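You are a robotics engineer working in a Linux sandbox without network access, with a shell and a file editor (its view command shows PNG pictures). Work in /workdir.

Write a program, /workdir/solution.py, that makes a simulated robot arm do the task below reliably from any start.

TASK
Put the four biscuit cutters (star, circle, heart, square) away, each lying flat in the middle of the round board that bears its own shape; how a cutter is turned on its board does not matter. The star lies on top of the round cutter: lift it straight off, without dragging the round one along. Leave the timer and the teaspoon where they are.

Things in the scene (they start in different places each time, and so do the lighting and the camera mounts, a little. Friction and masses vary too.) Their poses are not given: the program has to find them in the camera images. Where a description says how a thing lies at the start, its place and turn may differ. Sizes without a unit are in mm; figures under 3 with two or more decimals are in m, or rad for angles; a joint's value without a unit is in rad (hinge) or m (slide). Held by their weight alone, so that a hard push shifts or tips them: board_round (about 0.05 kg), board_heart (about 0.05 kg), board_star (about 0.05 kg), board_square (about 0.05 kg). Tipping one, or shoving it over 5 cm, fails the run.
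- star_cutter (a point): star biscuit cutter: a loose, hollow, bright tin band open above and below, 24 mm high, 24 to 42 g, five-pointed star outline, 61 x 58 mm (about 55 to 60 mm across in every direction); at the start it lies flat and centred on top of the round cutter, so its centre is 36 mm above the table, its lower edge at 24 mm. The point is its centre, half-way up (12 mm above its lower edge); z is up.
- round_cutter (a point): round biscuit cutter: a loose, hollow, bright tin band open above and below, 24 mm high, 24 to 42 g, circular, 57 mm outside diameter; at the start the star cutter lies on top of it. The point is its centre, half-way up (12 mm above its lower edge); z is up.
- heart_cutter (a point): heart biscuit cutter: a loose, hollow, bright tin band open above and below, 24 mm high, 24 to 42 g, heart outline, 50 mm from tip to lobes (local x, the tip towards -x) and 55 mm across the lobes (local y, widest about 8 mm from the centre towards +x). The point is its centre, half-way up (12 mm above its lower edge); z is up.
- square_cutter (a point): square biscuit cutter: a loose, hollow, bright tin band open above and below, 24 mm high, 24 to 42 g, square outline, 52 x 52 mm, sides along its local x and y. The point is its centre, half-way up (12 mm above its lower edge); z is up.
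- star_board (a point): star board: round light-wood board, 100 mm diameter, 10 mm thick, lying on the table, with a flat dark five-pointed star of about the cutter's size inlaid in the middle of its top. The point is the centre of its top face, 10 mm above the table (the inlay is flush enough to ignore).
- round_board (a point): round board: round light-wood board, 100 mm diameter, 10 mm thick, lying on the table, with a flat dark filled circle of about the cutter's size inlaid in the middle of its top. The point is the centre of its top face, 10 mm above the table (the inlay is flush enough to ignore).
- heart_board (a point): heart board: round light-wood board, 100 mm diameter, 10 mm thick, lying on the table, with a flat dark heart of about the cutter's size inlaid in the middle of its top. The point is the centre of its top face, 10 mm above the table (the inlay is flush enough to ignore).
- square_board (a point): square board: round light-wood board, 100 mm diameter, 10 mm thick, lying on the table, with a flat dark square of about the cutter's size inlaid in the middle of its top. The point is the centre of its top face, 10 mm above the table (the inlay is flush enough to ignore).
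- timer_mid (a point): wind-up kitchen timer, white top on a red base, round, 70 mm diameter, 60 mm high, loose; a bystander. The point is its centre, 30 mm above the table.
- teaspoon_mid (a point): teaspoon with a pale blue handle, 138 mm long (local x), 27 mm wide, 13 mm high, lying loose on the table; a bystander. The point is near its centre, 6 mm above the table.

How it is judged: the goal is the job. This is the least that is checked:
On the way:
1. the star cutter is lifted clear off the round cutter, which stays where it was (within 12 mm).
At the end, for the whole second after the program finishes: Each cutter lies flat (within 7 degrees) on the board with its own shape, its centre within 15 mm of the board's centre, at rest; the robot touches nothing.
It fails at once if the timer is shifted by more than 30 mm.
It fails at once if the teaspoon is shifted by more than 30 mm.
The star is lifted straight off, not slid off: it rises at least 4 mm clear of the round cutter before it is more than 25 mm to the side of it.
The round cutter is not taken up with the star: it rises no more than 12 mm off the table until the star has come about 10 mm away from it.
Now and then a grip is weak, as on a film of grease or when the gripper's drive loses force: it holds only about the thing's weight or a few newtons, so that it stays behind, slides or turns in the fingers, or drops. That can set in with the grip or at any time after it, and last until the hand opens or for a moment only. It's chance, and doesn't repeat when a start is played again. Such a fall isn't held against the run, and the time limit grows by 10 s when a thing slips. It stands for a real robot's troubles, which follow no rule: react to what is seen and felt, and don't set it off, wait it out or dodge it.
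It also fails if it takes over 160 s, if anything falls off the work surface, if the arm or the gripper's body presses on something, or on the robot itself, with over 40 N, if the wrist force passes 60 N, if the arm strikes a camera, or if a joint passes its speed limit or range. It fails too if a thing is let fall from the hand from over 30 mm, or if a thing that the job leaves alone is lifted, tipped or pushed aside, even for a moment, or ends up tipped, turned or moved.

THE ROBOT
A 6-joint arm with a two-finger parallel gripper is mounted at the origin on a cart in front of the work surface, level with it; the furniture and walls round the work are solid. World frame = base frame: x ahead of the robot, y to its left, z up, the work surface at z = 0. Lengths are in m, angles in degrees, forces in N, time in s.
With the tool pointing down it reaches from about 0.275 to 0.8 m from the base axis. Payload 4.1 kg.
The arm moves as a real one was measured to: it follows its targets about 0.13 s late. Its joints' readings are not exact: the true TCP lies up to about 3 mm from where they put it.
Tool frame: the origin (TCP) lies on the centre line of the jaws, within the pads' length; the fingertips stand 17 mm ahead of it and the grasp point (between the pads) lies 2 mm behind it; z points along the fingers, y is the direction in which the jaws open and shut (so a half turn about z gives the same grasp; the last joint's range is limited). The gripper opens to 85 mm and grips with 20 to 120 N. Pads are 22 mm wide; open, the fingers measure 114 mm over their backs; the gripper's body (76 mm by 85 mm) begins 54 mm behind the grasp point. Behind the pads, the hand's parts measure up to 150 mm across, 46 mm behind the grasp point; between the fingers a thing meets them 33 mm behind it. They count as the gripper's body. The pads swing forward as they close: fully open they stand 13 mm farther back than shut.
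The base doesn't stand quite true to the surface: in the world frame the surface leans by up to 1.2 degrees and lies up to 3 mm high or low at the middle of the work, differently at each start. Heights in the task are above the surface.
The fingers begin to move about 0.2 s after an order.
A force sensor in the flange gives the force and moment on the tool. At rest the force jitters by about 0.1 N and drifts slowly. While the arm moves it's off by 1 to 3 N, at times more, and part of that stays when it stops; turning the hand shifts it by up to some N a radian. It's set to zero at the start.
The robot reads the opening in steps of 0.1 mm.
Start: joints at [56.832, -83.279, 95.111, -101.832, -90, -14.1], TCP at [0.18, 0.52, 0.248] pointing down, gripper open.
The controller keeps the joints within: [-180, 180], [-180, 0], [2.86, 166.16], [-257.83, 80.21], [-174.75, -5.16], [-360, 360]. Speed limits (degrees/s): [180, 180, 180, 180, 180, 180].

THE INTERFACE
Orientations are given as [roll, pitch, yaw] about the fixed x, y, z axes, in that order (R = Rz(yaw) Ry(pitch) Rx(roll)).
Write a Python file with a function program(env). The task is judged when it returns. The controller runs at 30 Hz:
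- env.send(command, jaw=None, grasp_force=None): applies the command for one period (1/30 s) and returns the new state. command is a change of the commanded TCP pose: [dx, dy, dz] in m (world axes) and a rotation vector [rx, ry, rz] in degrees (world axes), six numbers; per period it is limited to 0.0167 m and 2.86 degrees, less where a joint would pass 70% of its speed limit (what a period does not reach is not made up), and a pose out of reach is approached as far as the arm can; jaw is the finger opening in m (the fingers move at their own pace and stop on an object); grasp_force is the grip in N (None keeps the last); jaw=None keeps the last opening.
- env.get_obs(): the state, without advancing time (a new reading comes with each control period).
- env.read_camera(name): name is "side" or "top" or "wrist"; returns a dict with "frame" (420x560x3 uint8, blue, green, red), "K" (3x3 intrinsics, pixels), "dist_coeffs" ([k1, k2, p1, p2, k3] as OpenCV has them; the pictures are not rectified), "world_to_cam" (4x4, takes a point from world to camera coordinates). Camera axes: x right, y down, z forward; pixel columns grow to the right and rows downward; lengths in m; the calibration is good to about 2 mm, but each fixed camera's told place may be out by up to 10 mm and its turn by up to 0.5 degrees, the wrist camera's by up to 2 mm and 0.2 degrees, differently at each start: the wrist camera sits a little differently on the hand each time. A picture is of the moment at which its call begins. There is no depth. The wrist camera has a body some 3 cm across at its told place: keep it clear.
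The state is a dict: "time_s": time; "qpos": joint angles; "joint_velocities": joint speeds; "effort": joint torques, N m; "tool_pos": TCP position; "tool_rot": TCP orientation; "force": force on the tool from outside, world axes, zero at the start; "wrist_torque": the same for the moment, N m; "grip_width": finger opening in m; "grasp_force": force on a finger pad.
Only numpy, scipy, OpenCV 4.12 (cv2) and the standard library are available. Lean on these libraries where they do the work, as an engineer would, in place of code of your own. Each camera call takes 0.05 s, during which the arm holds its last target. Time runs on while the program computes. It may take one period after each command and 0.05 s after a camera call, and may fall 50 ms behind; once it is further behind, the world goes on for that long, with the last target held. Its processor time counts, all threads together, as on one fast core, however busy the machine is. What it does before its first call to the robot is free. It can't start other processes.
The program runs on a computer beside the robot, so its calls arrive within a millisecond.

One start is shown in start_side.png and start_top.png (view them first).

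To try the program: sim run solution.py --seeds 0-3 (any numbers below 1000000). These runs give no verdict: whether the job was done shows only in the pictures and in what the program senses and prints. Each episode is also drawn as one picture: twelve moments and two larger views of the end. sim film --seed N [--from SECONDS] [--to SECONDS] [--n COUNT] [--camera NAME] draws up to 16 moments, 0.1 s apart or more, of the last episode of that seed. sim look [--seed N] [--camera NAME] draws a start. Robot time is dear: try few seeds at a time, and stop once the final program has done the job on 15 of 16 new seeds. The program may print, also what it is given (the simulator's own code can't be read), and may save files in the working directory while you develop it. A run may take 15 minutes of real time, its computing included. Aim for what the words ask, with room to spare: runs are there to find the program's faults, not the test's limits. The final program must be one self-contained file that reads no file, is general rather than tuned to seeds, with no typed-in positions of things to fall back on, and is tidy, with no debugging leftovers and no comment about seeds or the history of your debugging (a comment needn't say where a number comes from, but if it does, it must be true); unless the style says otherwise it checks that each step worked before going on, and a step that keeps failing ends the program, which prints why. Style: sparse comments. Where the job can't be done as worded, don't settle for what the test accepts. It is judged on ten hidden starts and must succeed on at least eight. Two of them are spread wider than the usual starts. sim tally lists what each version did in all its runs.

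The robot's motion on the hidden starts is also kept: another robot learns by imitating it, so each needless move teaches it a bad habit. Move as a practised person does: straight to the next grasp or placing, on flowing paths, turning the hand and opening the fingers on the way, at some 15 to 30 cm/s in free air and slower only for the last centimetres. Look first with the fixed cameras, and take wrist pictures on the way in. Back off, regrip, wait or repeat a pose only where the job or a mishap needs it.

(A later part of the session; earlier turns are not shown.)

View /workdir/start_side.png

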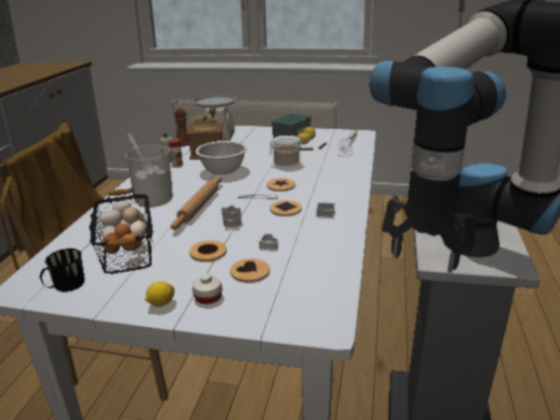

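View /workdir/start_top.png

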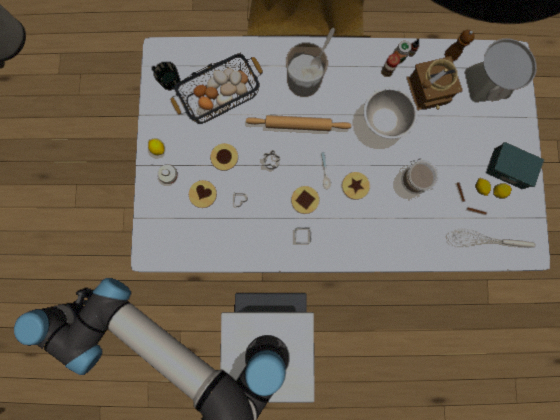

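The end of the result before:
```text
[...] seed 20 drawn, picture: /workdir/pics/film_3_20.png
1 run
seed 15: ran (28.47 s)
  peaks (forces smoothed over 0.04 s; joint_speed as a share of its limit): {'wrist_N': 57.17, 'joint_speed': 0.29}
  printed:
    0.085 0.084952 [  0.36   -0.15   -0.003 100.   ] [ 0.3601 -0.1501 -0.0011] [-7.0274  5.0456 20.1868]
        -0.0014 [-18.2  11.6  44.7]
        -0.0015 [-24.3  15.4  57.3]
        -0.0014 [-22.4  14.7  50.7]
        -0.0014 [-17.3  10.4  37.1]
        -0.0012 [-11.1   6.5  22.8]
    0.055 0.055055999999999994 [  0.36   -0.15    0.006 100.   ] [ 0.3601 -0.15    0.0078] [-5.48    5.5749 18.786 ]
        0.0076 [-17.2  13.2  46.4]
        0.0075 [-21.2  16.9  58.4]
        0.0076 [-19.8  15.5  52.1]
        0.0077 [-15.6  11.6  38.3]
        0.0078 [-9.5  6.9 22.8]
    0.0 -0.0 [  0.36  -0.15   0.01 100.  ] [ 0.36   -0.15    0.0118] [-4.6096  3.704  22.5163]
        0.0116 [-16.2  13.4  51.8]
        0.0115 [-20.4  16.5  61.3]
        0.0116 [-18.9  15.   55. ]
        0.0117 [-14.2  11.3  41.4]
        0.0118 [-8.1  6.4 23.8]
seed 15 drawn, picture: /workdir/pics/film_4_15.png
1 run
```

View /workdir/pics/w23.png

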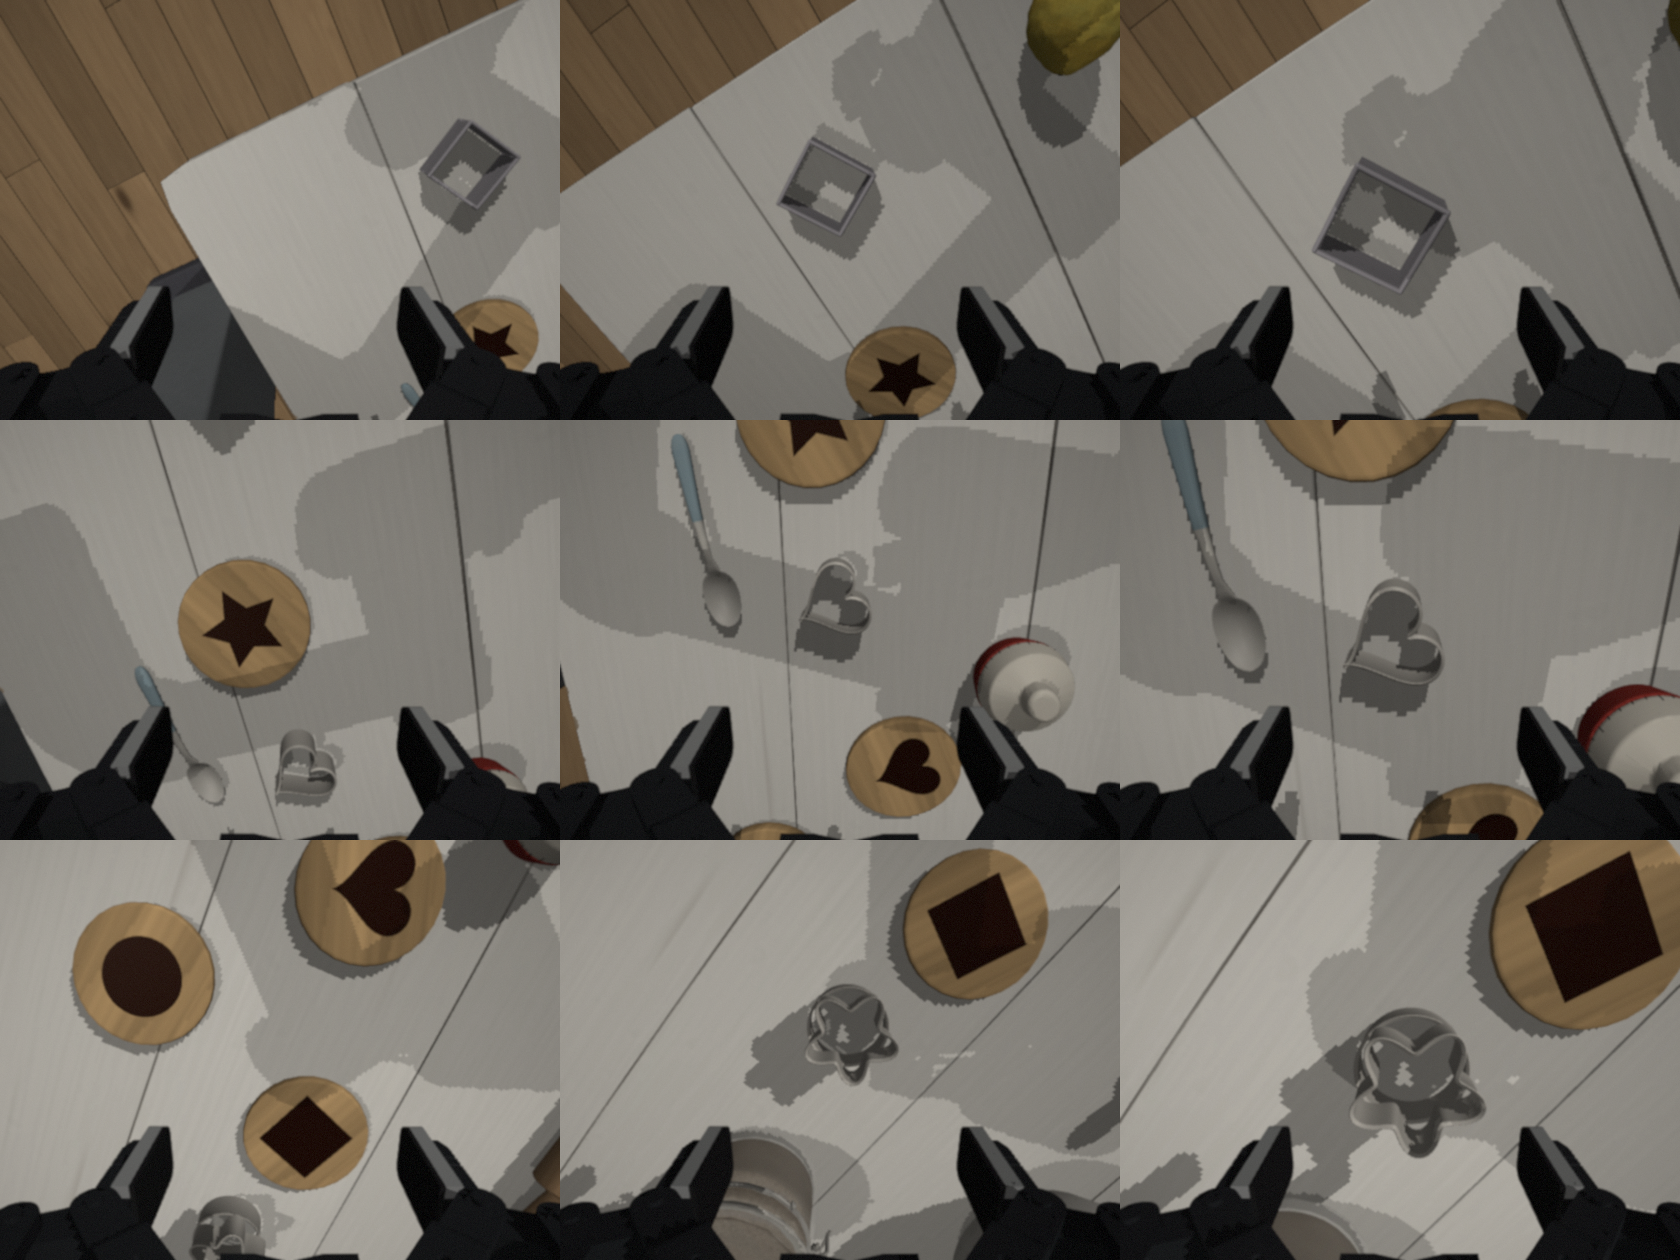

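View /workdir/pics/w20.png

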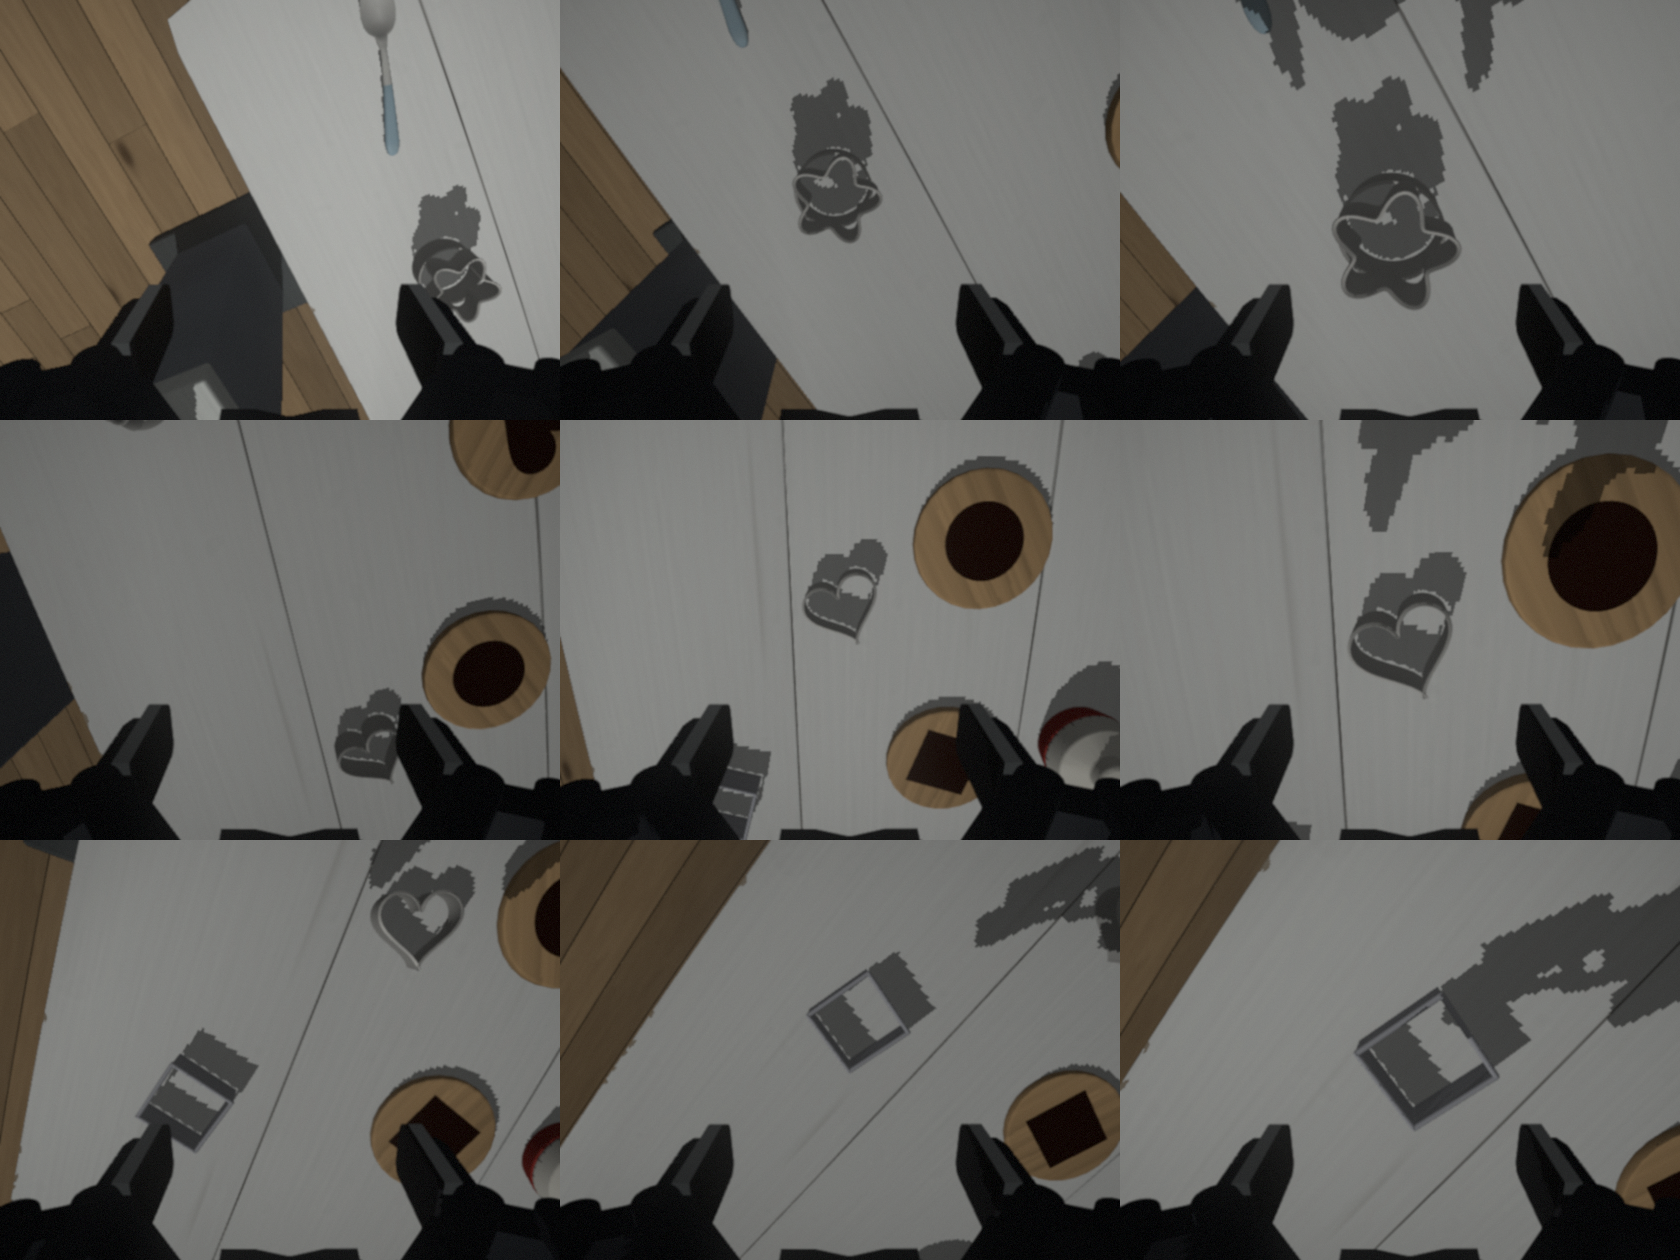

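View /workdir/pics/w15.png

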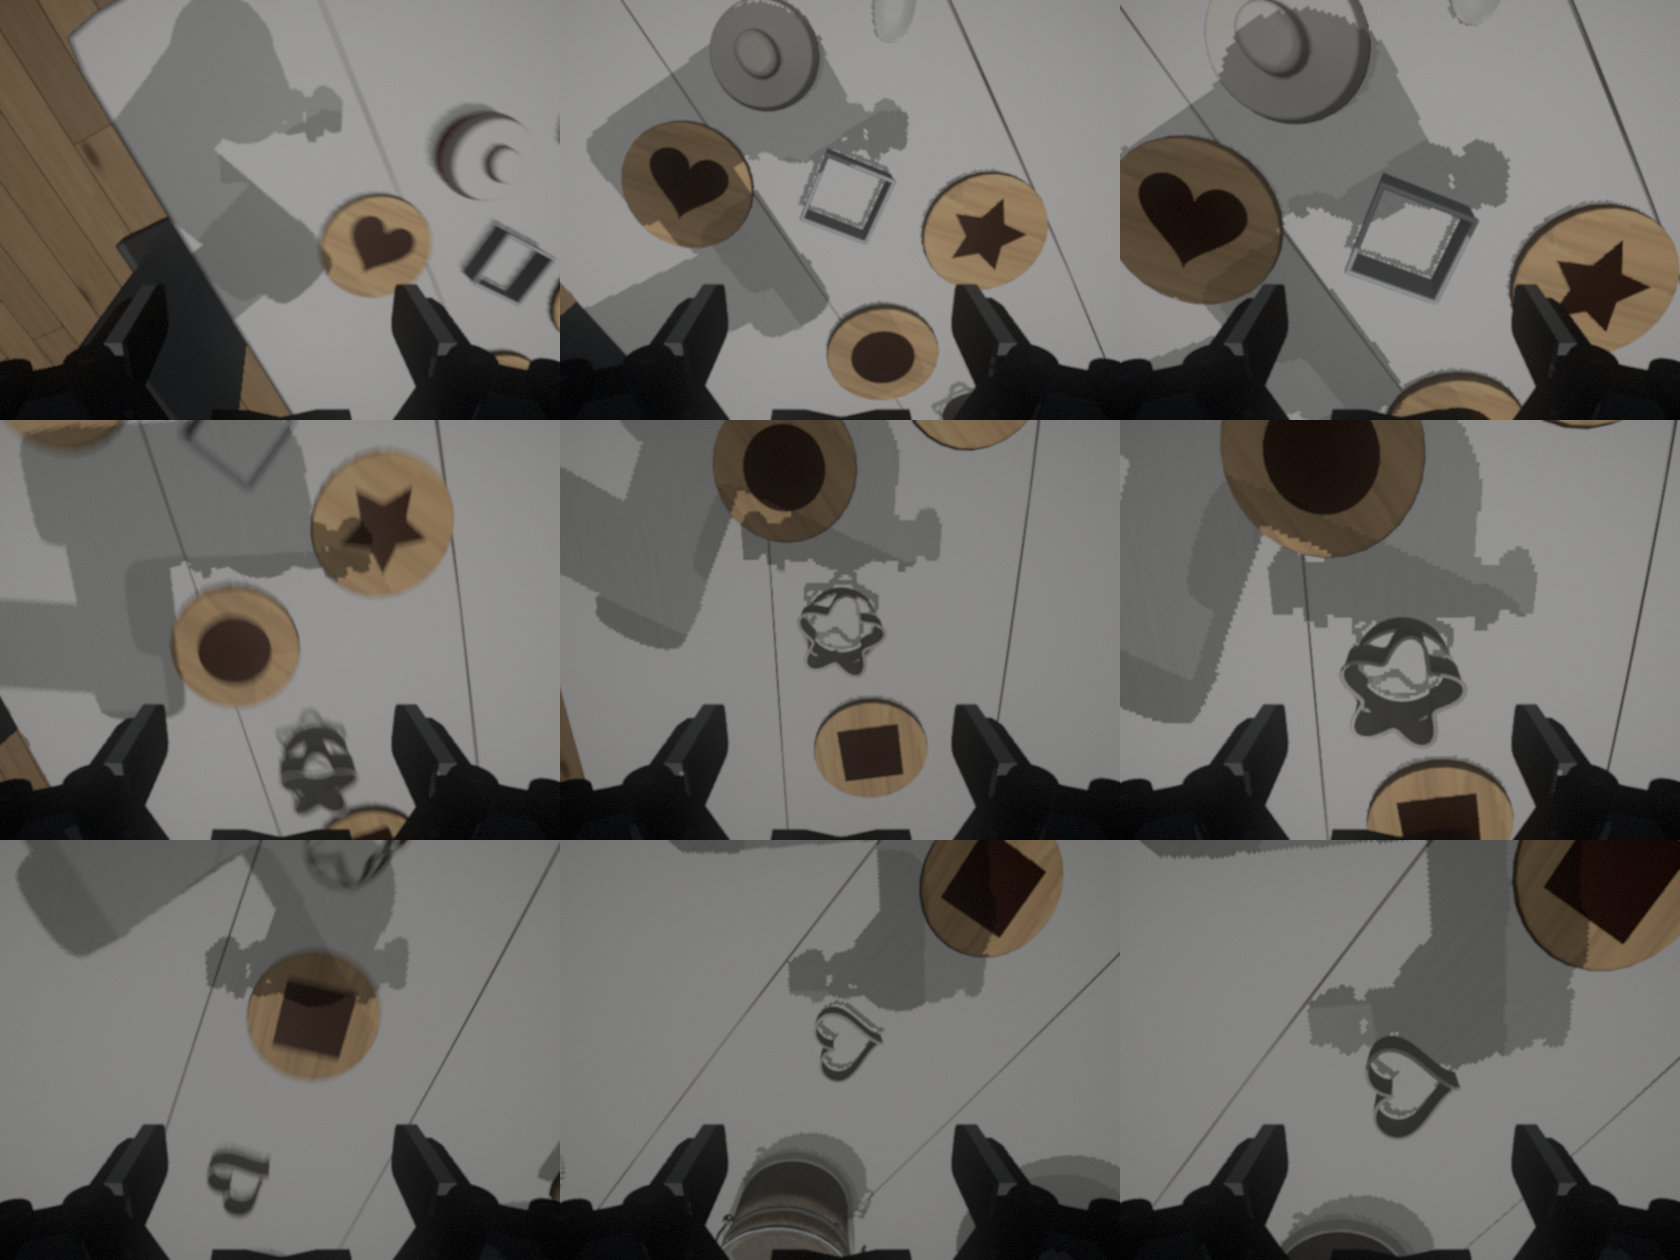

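```bash
cd /workdir; cat > u.py <<'E'
import cv2,numpy as np,pickle
def load(s):
    return pickle.load(open(f'data/probe_{s}.pkl','rb'))
def proj(c,P):
    T=np.array(c['world_to_cam']);K=np.array(c['K']);q=P@T[:3,:3].T+T[:3,3];n=q[...,:2]/q[...,2:];r=(n*n).sum(-1,keepdims=True)
    return n*(1+c['dist_coeffs'][0]*r)*[K[0,0],K[1,1]]+K[:2,2]
def rect(c,ctr,half,res):
    g=np.arange(-half,half,res);X,Y=np.meshgrid(g,g);P=np.dstack([X+ctr[0],Y+ctr[1],X*0+ctr[2]]);uv=proj(c,P).astype('f4')
    return cv2.remap(c['frame'],uv[...,0],uv[...,1],cv2.INTER_CUBIC)
E
python3 -c "
from u import *
rows=[]
for s,hs in ((23,(24,24,48)),(20,(48,24,24)),(15,(24,48,24))):
  log,_=load(s); w=[c for c in log if c['name']=='wrist']
  r=[]
  for k in range(3):
    c=w[5*k+4];p=c['obs']['tool_pos']
    r.append(cv2.convertScaleAbs(rect(c,[p[0],p[1],hs[k]/1000],0.055,0.0002),alpha=1.5))
  rows.append(np.hstack(r))
cv2.imwrite('pics/m.png',np.vstack(rows))
from scipy.spatial.transform import Rotation as R
for c in w:
  o=c['obs'];T=np.linalg.inv(c['world_to_cam']);Rt=R.from_euler('xyz',o['tool_rot'],degrees=True).as_matrix();print(c['tag'],(Rt.T@(T[:3,3]-o['tool_pos'])*1000).round(2),R.from_matrix(Rt.T@T[:3,:3]).as_euler('xyz',degrees=True).round(2))
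cv2.imwrite('pics/m2.png',np.hstack([c['frame'] for c in w[-3:]]))
"
```

View /workdir/pics/m.png

View /workdir/pics/m2.png

```text
mov [  80.43   -1.78 -125.19] [-1.834e+01 -3.000e-02  9.010e+01]
mov [  80.43   -1.78 -125.19] [-1.834e+01 -3.000e-02  9.010e+01]
mov [  80.43   -1.78 -125.19] [-1.834e+01 -3.000e-02  9.010e+01]
mov [  80.44   -1.78 -125.19] [-1.834e+01 -3.000e-02  9.010e+01]
rest [  80.43   -1.78 -125.19] [-1.834e+01 -3.000e-02  9.010e+01]
mov [  80.44   -1.78 -125.19] [-1.834e+01 -3.000e-02  9.010e+01]
mov [  80.43   -1.78 -125.19] [-1.834e+01 -3.000e-02  9.010e+01]
mov [  80.43   -1.78 -125.19] [-1.834e+01 -3.000e-02  9.010e+01]
mov [  80.43   -1.77 -125.2 ] [-1.834e+01 -3.000e-02  9.010e+01]
rest [  80.43   -1.78 -125.19] [-1.834e+01 -3.000e-02  9.010e+01]
mov [  80.43   -1.78 -125.19] [-1.834e+01 -3.000e-02  9.010e+01]
mov [  80.43   -1.78 -125.19] [-1.834e+01 -3.000e-02  9.010e+01]
mov [  80.43   -1.78 -125.19] [-1.834e+01 -3.000e-02  9.010e+01]
mov [  80.43   -1.78 -125.19] [-1.834e+01 -3.000e-02  9.010e+01]
rest [  80.43   -1.78 -125.18] [-1.834e+01 -3.000e-02  9.010e+01]
touch [  80.43   -1.78 -125.19] [-1.834e+01 -3.000e-02  9.010e+01]
touch [  80.44   -1.78 -125.19] [-1.834e+01 -3.000e-02  9.010e+01]
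touch [  80.44   -1.78 -125.19] [-1.834e+01 -3.000e-02  9.010e+01]
```

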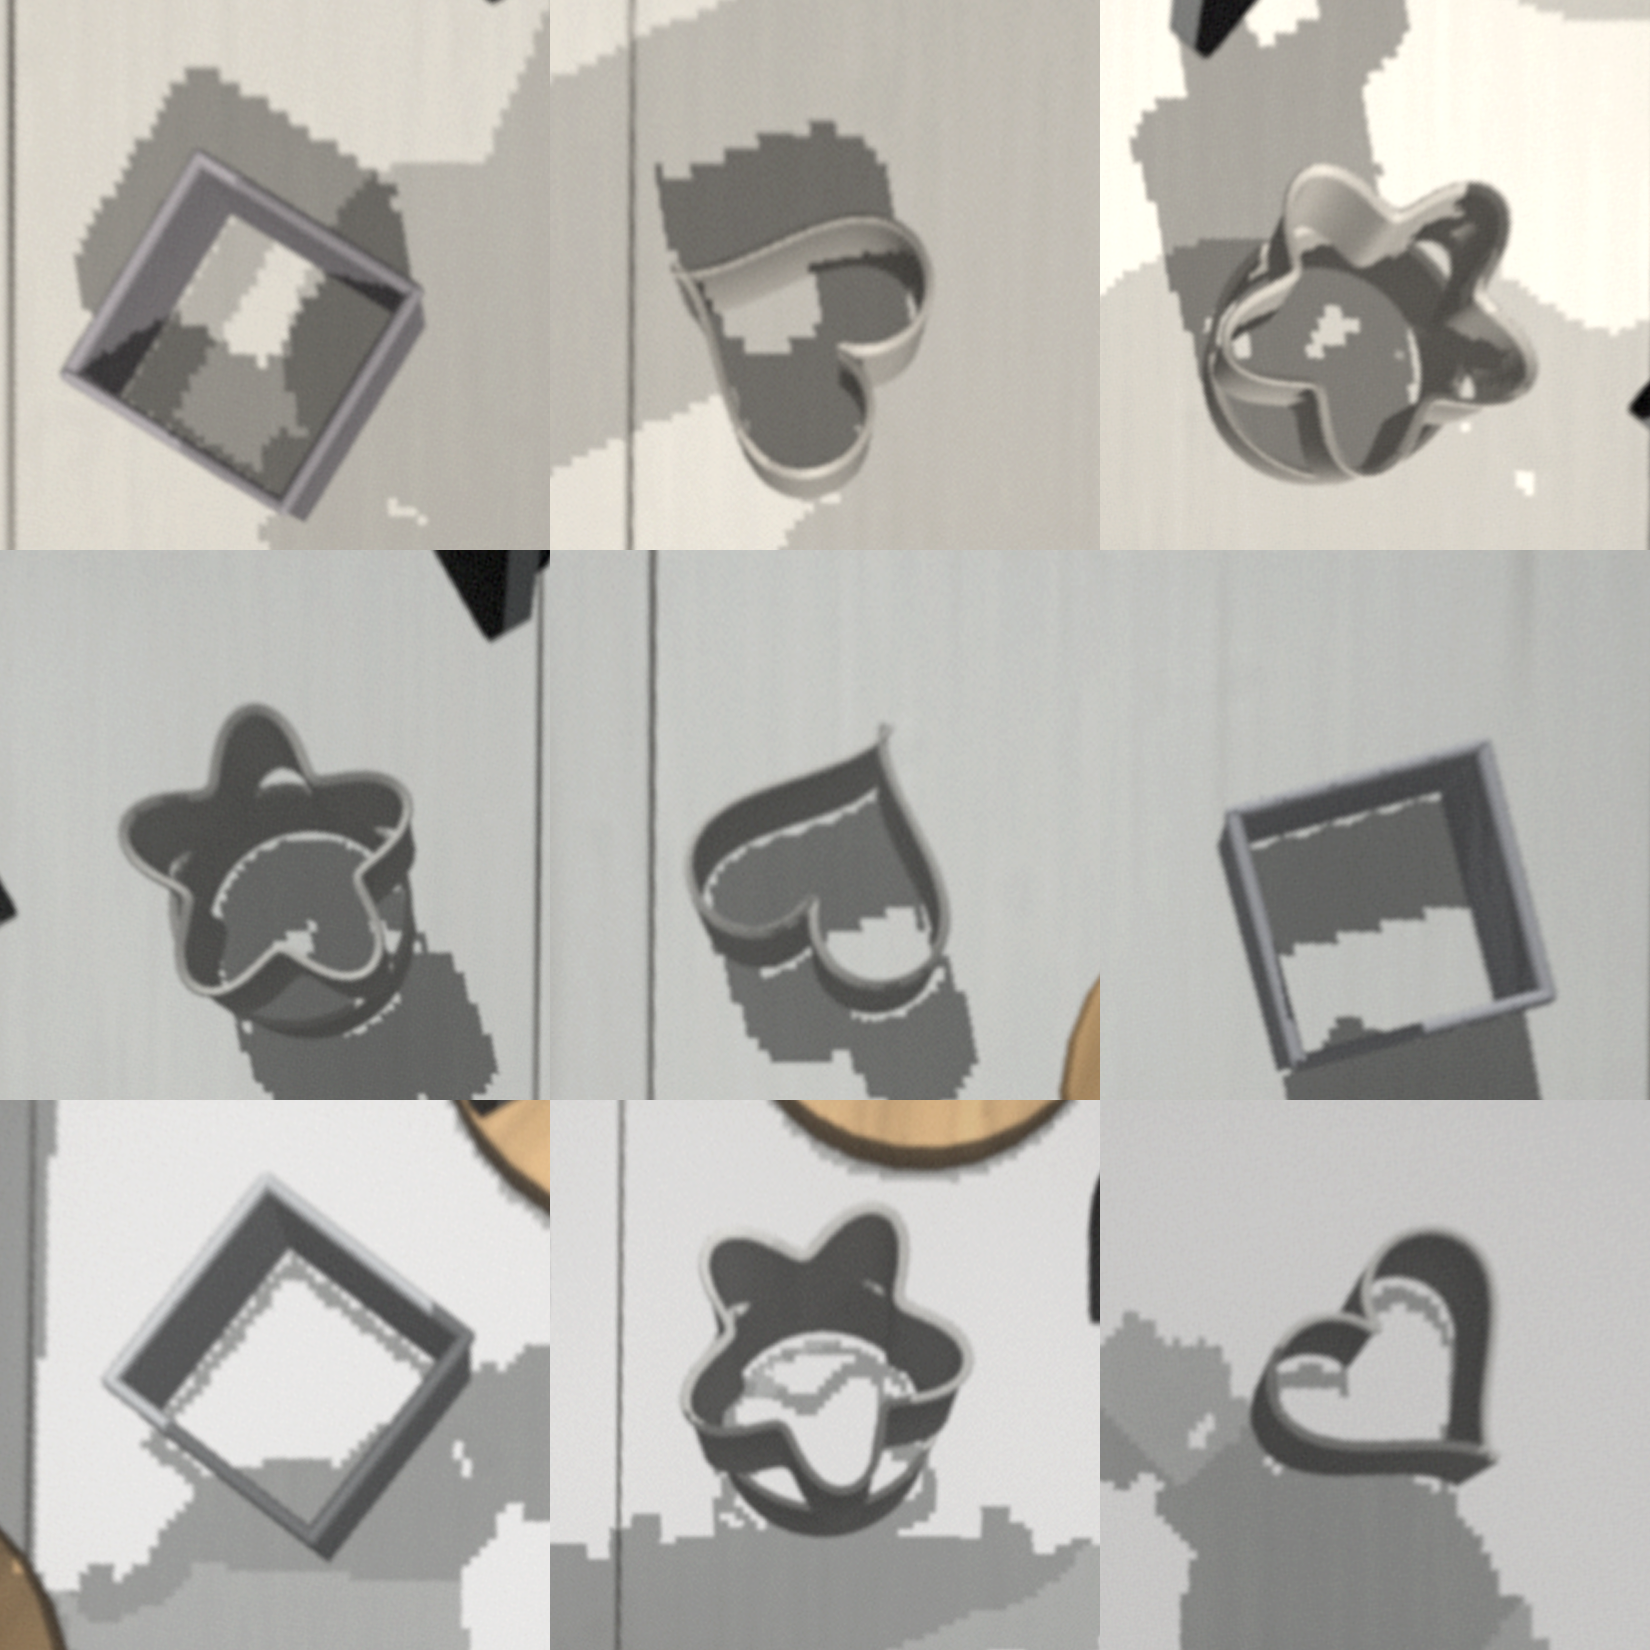

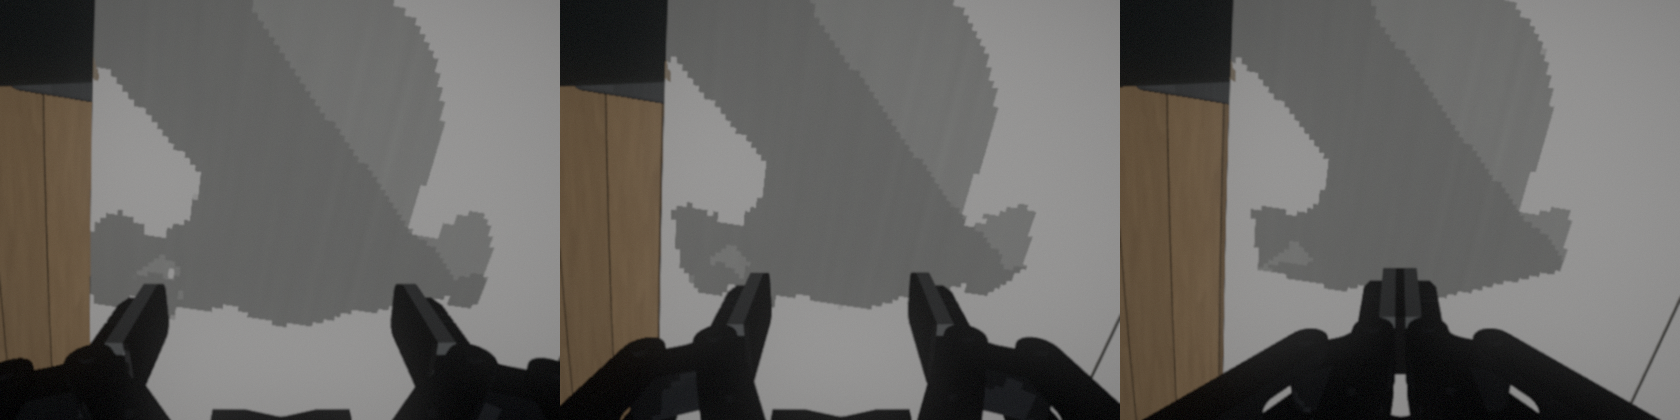

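```bash
cd /workdir; cat > vis.py <<'E'
import cv2
import numpy as np
from scipy.interpolate import CubicSpline
from scipy.spatial.transform import Rotation

cv2.setNumThreads(1)

BAND = 0.024
BOARD_R, BOARD_H = 0.050, 0.010
PERIOD = {"star": 72, "round": 360, "heart": 360, "square": 90}


def resample(points, n):
    closed = np.vstack([points, points[:1]])
    s = np.r_[0, np.cumsum(np.linalg.norm(np.diff(closed, axis=0), axis=1))]
    at = (np.arange(n) + 0.5) / n * s[-1]
    return np.column_stack([np.interp(at, s, closed[:, i]) for i in (0, 1)])


def polar(r, angle):
    return np.stack([r * np.cos(angle), r * np.sin(angle)], -1)


def star_corners(outer, inner):
    return polar(np.tile([outer, inner], 5), np.arange(10) * np.pi / 5)


def make_outlines():
    t = np.linspace(0, 2 * np.pi, 720, endpoint=False)
    corners = star_corners(0.0305, 0.0175)
    star = CubicSpline(np.linspace(0, 2 * np.pi, 11), np.vstack([corners, corners[:1]]), bc_type="periodic")(t)
    along = 13 * np.cos(t) - 5 * np.cos(2 * t) - 2 * np.cos(3 * t) - np.cos(4 * t)
    heart = 0.00168 * np.column_stack([along + 0.8, 16 * np.sin(t) ** 3])
    square = 0.0252 * np.array([[1, 1], [-1, 1], [-1, -1], [1, -1]])
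    return {"star": star, "round": polar(0.0278, t), "heart": heart, "square": square}


OUTLINE = make_outlines()


def rim_points(kind, n):
    p = resample(OUTLINE[kind], 5 * n)
    tangent = np.roll(p, -1, 0) - np.roll(p, 1, 0)
    normal = tangent[:, ::-1] * [1, -1] / np.linalg.norm(tangent, axis=1, keepdims=True)
    return np.pad(p[2::5], ((0, 0), (0, 1))), np.pad(normal[2::5], ((0, 0), (0, 1)))


RIM = {kind: rim_points(kind, 100) for kind in OUTLINE}


def rot_z(deg):
    return Rotation.from_euler("z", deg, degrees=True).as_matrix()


class View:
    def __init__(self, shot):
        self.bgr = shot["frame"].astype(np.float32)
        self.log = np.log(self.bgr.mean(2) + 10)
        self.K, self.dist = np.array(shot["K"], float), np.array(shot["dist_coeffs"], float)
        T = np.array(shot["world_to_cam"], float)
        self.R, self.t = T[:3, :3], T[:3, 3]
        self.eye = -self.R.T @ self.t

    def project(self, points):
        q = points @ self.R.T + self.t
        depth = np.maximum(q[..., 2], 1e-3)
        x, y = np.clip(q[..., 0] / depth, -1.2, 1.2), np.clip(q[..., 1] / depth, -1.2, 1.2)
        k1, k2, p1, p2, k3 = self.dist
        r = x * x + y * y
        gain = 1 + r * (k1 + r * (k2 + r * k3))
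        u = x * gain + 2 * p1 * x * y + p2 * (r + 2 * x * x)
        v = y * gain + 2 * p2 * x * y + p1 * (r + 2 * y * y)
        return np.stack([u * self.K[0, 0] + self.K[0, 2], v * self.K[1, 1] + self.K[1, 2]], -1)

    def sample(self, image, points):
        return cv2.remap(image, self.project(points).astype(np.float32), None, cv2.INTER_LINEAR, borderMode=cv2.BORDER_REPLICATE)

    def onto(self, points, z):
        ray = points - self.eye
        return self.eye + ray * (z - self.eye[2]) / ray[..., 2:]


def grid(centre, nx, ny, step):
    X, Y = np.meshgrid(np.arange(-nx, nx + 1) * step, np.arange(-ny, ny + 1) * step)
    return np.dstack([X, Y, 0 * X]) + centre


def soft(x):
    return x / (np.abs(x) + 0.12)


def rim_response(rim, wall, far):
    """A rim is brighter than the wall seen below it, and differs from what lies beyond."""
    return 0.6 * soft(rim - wall) + 0.25 * soft(rim - far) + 0.25 * np.abs(soft(rim - far))


def search_rim(view, kind, centre, reach):
    step, margin, bins = 0.001, 50, 16
    n = int(reach / step)
    flat = view.sample(view.log, grid(centre, n + margin, n + margin, step))
    size = flat.shape[::-1]
    shifted = [cv2.warpAffine(flat, np.c_[np.eye(2), -polar(1.7, 2 * np.pi * b / bins)], size, borderMode=cv2.BORDER_REPLICATE) for b in range(bins)]
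    spread = lambda m: cv2.blur(cv2.dilate(m, np.ones((2, 2)), anchor=(0, 0)), (2, 2))
    rims = [spread(rim_response(flat, shifted[b], shifted[b - bins // 2])) for b in range(bins)]
    feet = [0.4 * spread(np.abs(soft(0.5 * (shifted[b] - shifted[b - bins // 2])))) for b in range(bins // 2)]
    found = []
    for yaw in range(0, 1 if kind == "round" else PERIOD[kind], 6):
        p, normal = (a[::2] @ rot_z(yaw).T for a in RIM[kind])
        foot = view.onto(centre + p - [0, 0, BAND], centre[2]) - centre
        side = np.where(((foot - p) * normal).sum(1) > 0, 0, np.pi)
        b = np.rint((np.arctan2(normal[:, 1], normal[:, 0]) + side) / (2 * np.pi) * bins).astype(int) % bins
        total = np.zeros((2 * n + 1, 2 * n + 1), np.float32)
        for maps, at in ((rims, p), (feet, foot)):
            at = np.clip(np.rint(at[:, :2] / step).astype(int) + margin, 0, 2 * margin)
            for (i, j), k in zip(at.tolist(), b.tolist()):
                total += maps[k % len(maps)][j:j + 2 * n + 1, i:i + 2 * n + 1]
        _, best, _, (i, j) = cv2.minMaxLoc(total)
        found.append((best / len(p), centre + [(i - n) * step, (j - n) * step, 0], yaw))
    return max(found, key=lambda f: f[0])


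def refine_rim(views, kind, pos, R, z_prior, z_sigma, tilt_sigma=0.005):
    offsets = np.arange(-16, 17) * 0.0003
    z0 = z_prior
    for it, window in enumerate((0.003, 0.002, 0.0015, 0.001, 0.001)):
        p, normal = (a @ R.T for a in RIM[kind])
        rows, errs, quality = [], [], []
        for view in views:
            ray = pos + p - view.eye
            across = normal - np.outer((normal * ray).sum(1) / (ray @ R[:, 2]), R[:, 2])
            inward = (across @ R[:, 2] > 0)[:, None]
            prof = view.sample(view.log, (pos + p)[:, None] + offsets[:, None] * normal[:, None])
            mid, lo, hi = prof[:, 5:-5], prof[:, :-10], prof[:, 10:]
            resp = np.where(inward, rim_response(mid, lo, hi), rim_response(mid, hi, lo))
            sharp = resp + 0.5 * np.minimum(mid - np.minimum(lo, hi), 0.5)
            k = np.argmax(sharp - 0.15 * (offsets[5:-5] / window) ** 2, 1)
            q = resp[np.arange(len(k)), k]
            e = offsets[5:-5][k]
            w = np.clip(q, 0, None) / np.sqrt(1 + (2 * e / window) ** 2) / 0.0012
            rows.append(np.c_[across, np.cross(p, across)] * w[:, None])
            errs.append(e * w)
            quality.append(resp[:, 10:13].max(1).mean())
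        prior = np.diag([10, 10, 1 / z_sigma, 1 / tilt_sigma, 1 / tilt_sigma, 1])
        lean = np.cross(R[:, 2], [0, 0, 1])
        d = np.linalg.lstsq(np.vstack(rows + [prior]), np.concatenate(errs + [prior @ [0, 0, z0 - pos[2], lean[0], lean[1], 0]]), rcond=None)[0]
        pos, R = pos + d[:3], Rotation.from_rotvec(d[3:]).as_matrix() @ R
    return float(np.mean(quality)), pos, R
E
cat > t1.py <<'E'
from u import *; from vis import *; import time
np.set_printoptions(precision=1,suppress=True)
rows=[]
for s,ks in ((23,('square','heart','star')),(20,('star','heart','square')),(15,('square','star','heart'))):
  log,_=load(s); w=[c for c in log if c['name']=='wrist'];r=[]
  for k,kind in enumerate(ks):
    p=w[5*k+4]['obs']['tool_pos'];print(s,kind);vs=[]
    for j in (1,2,3,4):
      v=View(w[5*k+j]);out=[];vs.append(v)
      for kk in ('star','round','heart','square'):
        t=time.time();z=0.048 if kk=='star' else 0.024
        sc,pos,yaw=search_rim(v,kk,np.r_[p[:2],z],0.04);t=time.time()-t
        q,pos,R=refine_rim([v],kk,pos,rot_z(yaw),z,0.008)
        out.append(f'{kk} {sc:.2f} {q:.2f}')
        if kk==kind: res=(pos,R,t)
      print('  ',out,res[0]*1000,round(np.degrees(np.arctan2(res[1][1,0],res[1][0,0])),1),round(res[2],3))
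    q,pos,R=refine_rim(vs[1:],kind,res[0],res[1],res[0][2],0.02);print('  all',round(q,2),pos*1000)
    im=cv2.convertScaleAbs(rect(w[5*k+4],pos,0.04,0.00015),alpha=1.5)
    for a in RIM[kind][0]@R.T: cv2.circle(im,tuple(np.rint((a[:2]+0.04)/0.00015).astype(int).tolist()),1,(0,0,255),-1)
    r.append(im)
  rows.append(np.hstack(r))
cv2.imwrite('pics/m.png',np.vstack(rows))
E
python3 t1.py
```

View /workdir/pics/m.png

```text
23 square
   ['star 0.37 0.14', 'round 0.48 0.18', 'heart 0.55 0.34', 'square 0.67 0.50'] [534.7 382.7  25. ] 31.8 0.012
   ['star 0.40 0.18', 'round 0.51 0.24', 'heart 0.58 0.36', 'square 0.73 0.51'] [534.9 382.7  25.2] 31.5 0.013
   ['star 0.43 0.18', 'round 0.53 0.23', 'heart 0.59 0.38', 'square 0.73 0.52'] [534.9 383.1  25.6] 31.6 0.013
   ['star 0.43 0.22', 'round 0.53 0.23', 'heart 0.59 0.39', 'square 0.73 0.52'] [535.  383.3  25.6] 31.5 0.013
  all 0.52 [534.9 382.9  25.4]
23 heart
   ['star 0.36 0.22', 'round 0.37 0.20', 'heart 0.59 0.44', 'square 0.40 0.25'] [515.7  65.9  20.6] 25.2 0.025
   ['star 0.36 0.16', 'round 0.37 0.18', 'heart 0.58 0.43', 'square 0.43 0.28'] [515.9  66.8  20.2] 24.6 0.026
   ['star 0.38 0.14', 'round 0.37 0.19', 'heart 0.67 0.53', 'square 0.41 0.27'] [515.8  66.7  20.7] 25.0 0.025
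   ['star 0.38 0.19', 'round 0.36 0.14', 'heart 0.70 0.56', 'square 0.41 0.26'] [515.8  66.9  21.8] 25.1 0.027
  all 0.5 [515.8  66.8  21.1]
23 star
   ['star 0.55 0.27', 'round 0.53 0.24', 'heart 0.57 0.31', 'square 0.51 0.24'] [ 586.9 -374.3   49.2] 25.6 0.01
   ['star 0.54 0.27', 'round 0.58 0.34', 'heart 0.56 0.31', 'square 0.53 0.24'] [ 588.9 -374.2   51.3] 35.9 0.01
   ['star 0.53 0.26', 'round 0.57 0.31', 'heart 0.56 0.26', 'square 0.56 0.26'] [ 586.5 -375.6   48.3] 27.1 0.01
   ['star 0.55 0.28', 'round 0.55 0.31', 'heart 0.52 0.29', 'square 0.56 0.30'] [ 586.6 -374.9   47.4] 25.7 0.011
  all 0.27 [ 586.1 -374.    50.1]
20 star
   ['star 0.55 0.30', 'round 0.58 0.25', 'heart 0.54 0.31', 'square 0.55 0.31'] [418.2 182.9  52.1] 55.5 0.01
   ['star 0.53 0.24', 'round 0.58 0.30', 'heart 0.54 0.28', 'square 0.53 0.26'] [418.1 179.6  44.7] 59.6 0.01
   ['star 0.56 0.31', 'round 0.56 0.31', 'heart 0.61 0.35', 'square 0.52 0.22'] [418.  180.1  47.2] 36.8 0.01
   ['star 0.55 0.32', 'round 0.55 0.25', 'heart 0.62 0.35', 'square 0.52 0.28'] [420.8 185.1  56.2] 52.0 0.011
  all 0.25 [421.8 186.8  61.7]
20 heart
   ['star 0.41 0.20', 'round 0.50 0.30', 'heart 0.69 0.43', 'square 0.47 0.27'] [ 518.6 -123.3   20.4] 112.3 0.025
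   ['star 0.42 0.20', 'round 0.48 0.25', 'heart 0.69 0.42', 'square 0.51 0.29'] [ 518.6 -122.7   20.1] 112.7 0.025
   ['star 0.43 0.18', 'round 0.49 0.26', 'heart 0.71 0.45', 'square 0.52 0.29'] [ 518.5 -123.    20. ] 112.6 0.025
   ['star 0.43 0.18', 'round 0.50 0.26', 'heart 0.73 0.47', 'square 0.52 0.30'] [ 518.6 -123.2   20.5] 112.4 0.025
  all 0.45 [ 518.6 -123.3   19.1]
20 square
   ['star 0.40 0.19', 'round 0.56 0.31', 'heart 0.47 0.31', 'square 0.64 0.49'] [ 413.2 -298.    26.5] 75.0 0.011
   ['star 0.36 0.15', 'round 0.54 0.24', 'heart 0.52 0.28', 'square 0.70 0.51'] [ 412.8 -297.8   26.6] 75.0 0.011
   ['star 0.39 0.18', 'round 0.55 0.28', 'heart 0.55 0.37', 'square 0.73 0.52'] [ 412.6 -297.6   26.9] 75.0 0.011
   ['star 0.44 0.20', 'round 0.56 0.29', 'heart 0.55 0.31', 'square 0.75 0.53'] [ 412.7 -297.9   26.6] 75.9 0.011
  all 0.51 [ 412.7 -297.7   26.8]
15 square
   ['star 0.38 0.16', 'round 0.58 0.29', 'heart 0.47 0.26', 'square 0.71 0.46'] [539.5 147.2  23.7] 37.2 0.011
   ['star 0.43 0.20', 'round 0.56 0.29', 'heart 0.49 0.30', 'square 0.70 0.43'] [538.8 147.1  22.6] 37.4 0.011
   ['star 0.44 0.17', 'round 0.58 0.32', 'heart 0.52 0.32', 'square 0.70 0.43'] [539.  147.3  22.2] 37.7 0.011
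   ['star 0.47 0.23', 'round 0.61 0.32', 'heart 0.56 0.32', 'square 0.71 0.46'] [539.1 147.2  23.6] 37.4 0.011
  all 0.44 [538.9 147.3  22.8]
15 star
   ['star 0.53 0.28', 'round 0.52 0.23', 'heart 0.47 0.21', 'square 0.47 0.22'] [ 529.6 -106.7   54. ] 10.4 0.01
   ['star 0.58 0.32', 'round 0.59 0.28', 'heart 0.57 0.27', 'square 0.55 0.25'] [ 529.2 -105.4   56. ] 12.3 0.01
   ['star 0.61 0.33', 'round 0.55 0.25', 'heart 0.55 0.32', 'square 0.55 0.21'] [ 529.5 -103.3   56.4] 10.3 0.01
   ['star 0.59 0.34', 'round 0.54 0.22', 'heart 0.54 0.30', 'square 0.56 0.30'] [ 529.8 -103.5   55.6] 11.1 0.01
  all 0.3 [ 529.6 -101.8   60.1]
15 heart
   ['star 0.36 0.17', 'round 0.38 0.20', 'heart 0.64 0.39', 'square 0.36 0.18'] [ 551.6 -383.2   17.9] -132.4 0.025
   ['star 0.45 0.22', 'round 0.44 0.23', 'heart 0.72 0.46', 'square 0.50 0.30'] [ 552.  -383.3   15.9] -133.0 0.025
   ['star 0.42 0.23', 'round 0.43 0.26', 'heart 0.70 0.46', 'square 0.46 0.30'] [ 552.2 -383.2   14. ] -132.8 0.025
   ['star 0.40 0.18', 'round 0.39 0.22', 'heart 0.70 0.46', 'square 0.41 0.26'] [ 552.3 -383.2   15.7] -132.6 0.024
  all 0.46 [ 553.  -384.1   12.1]
```

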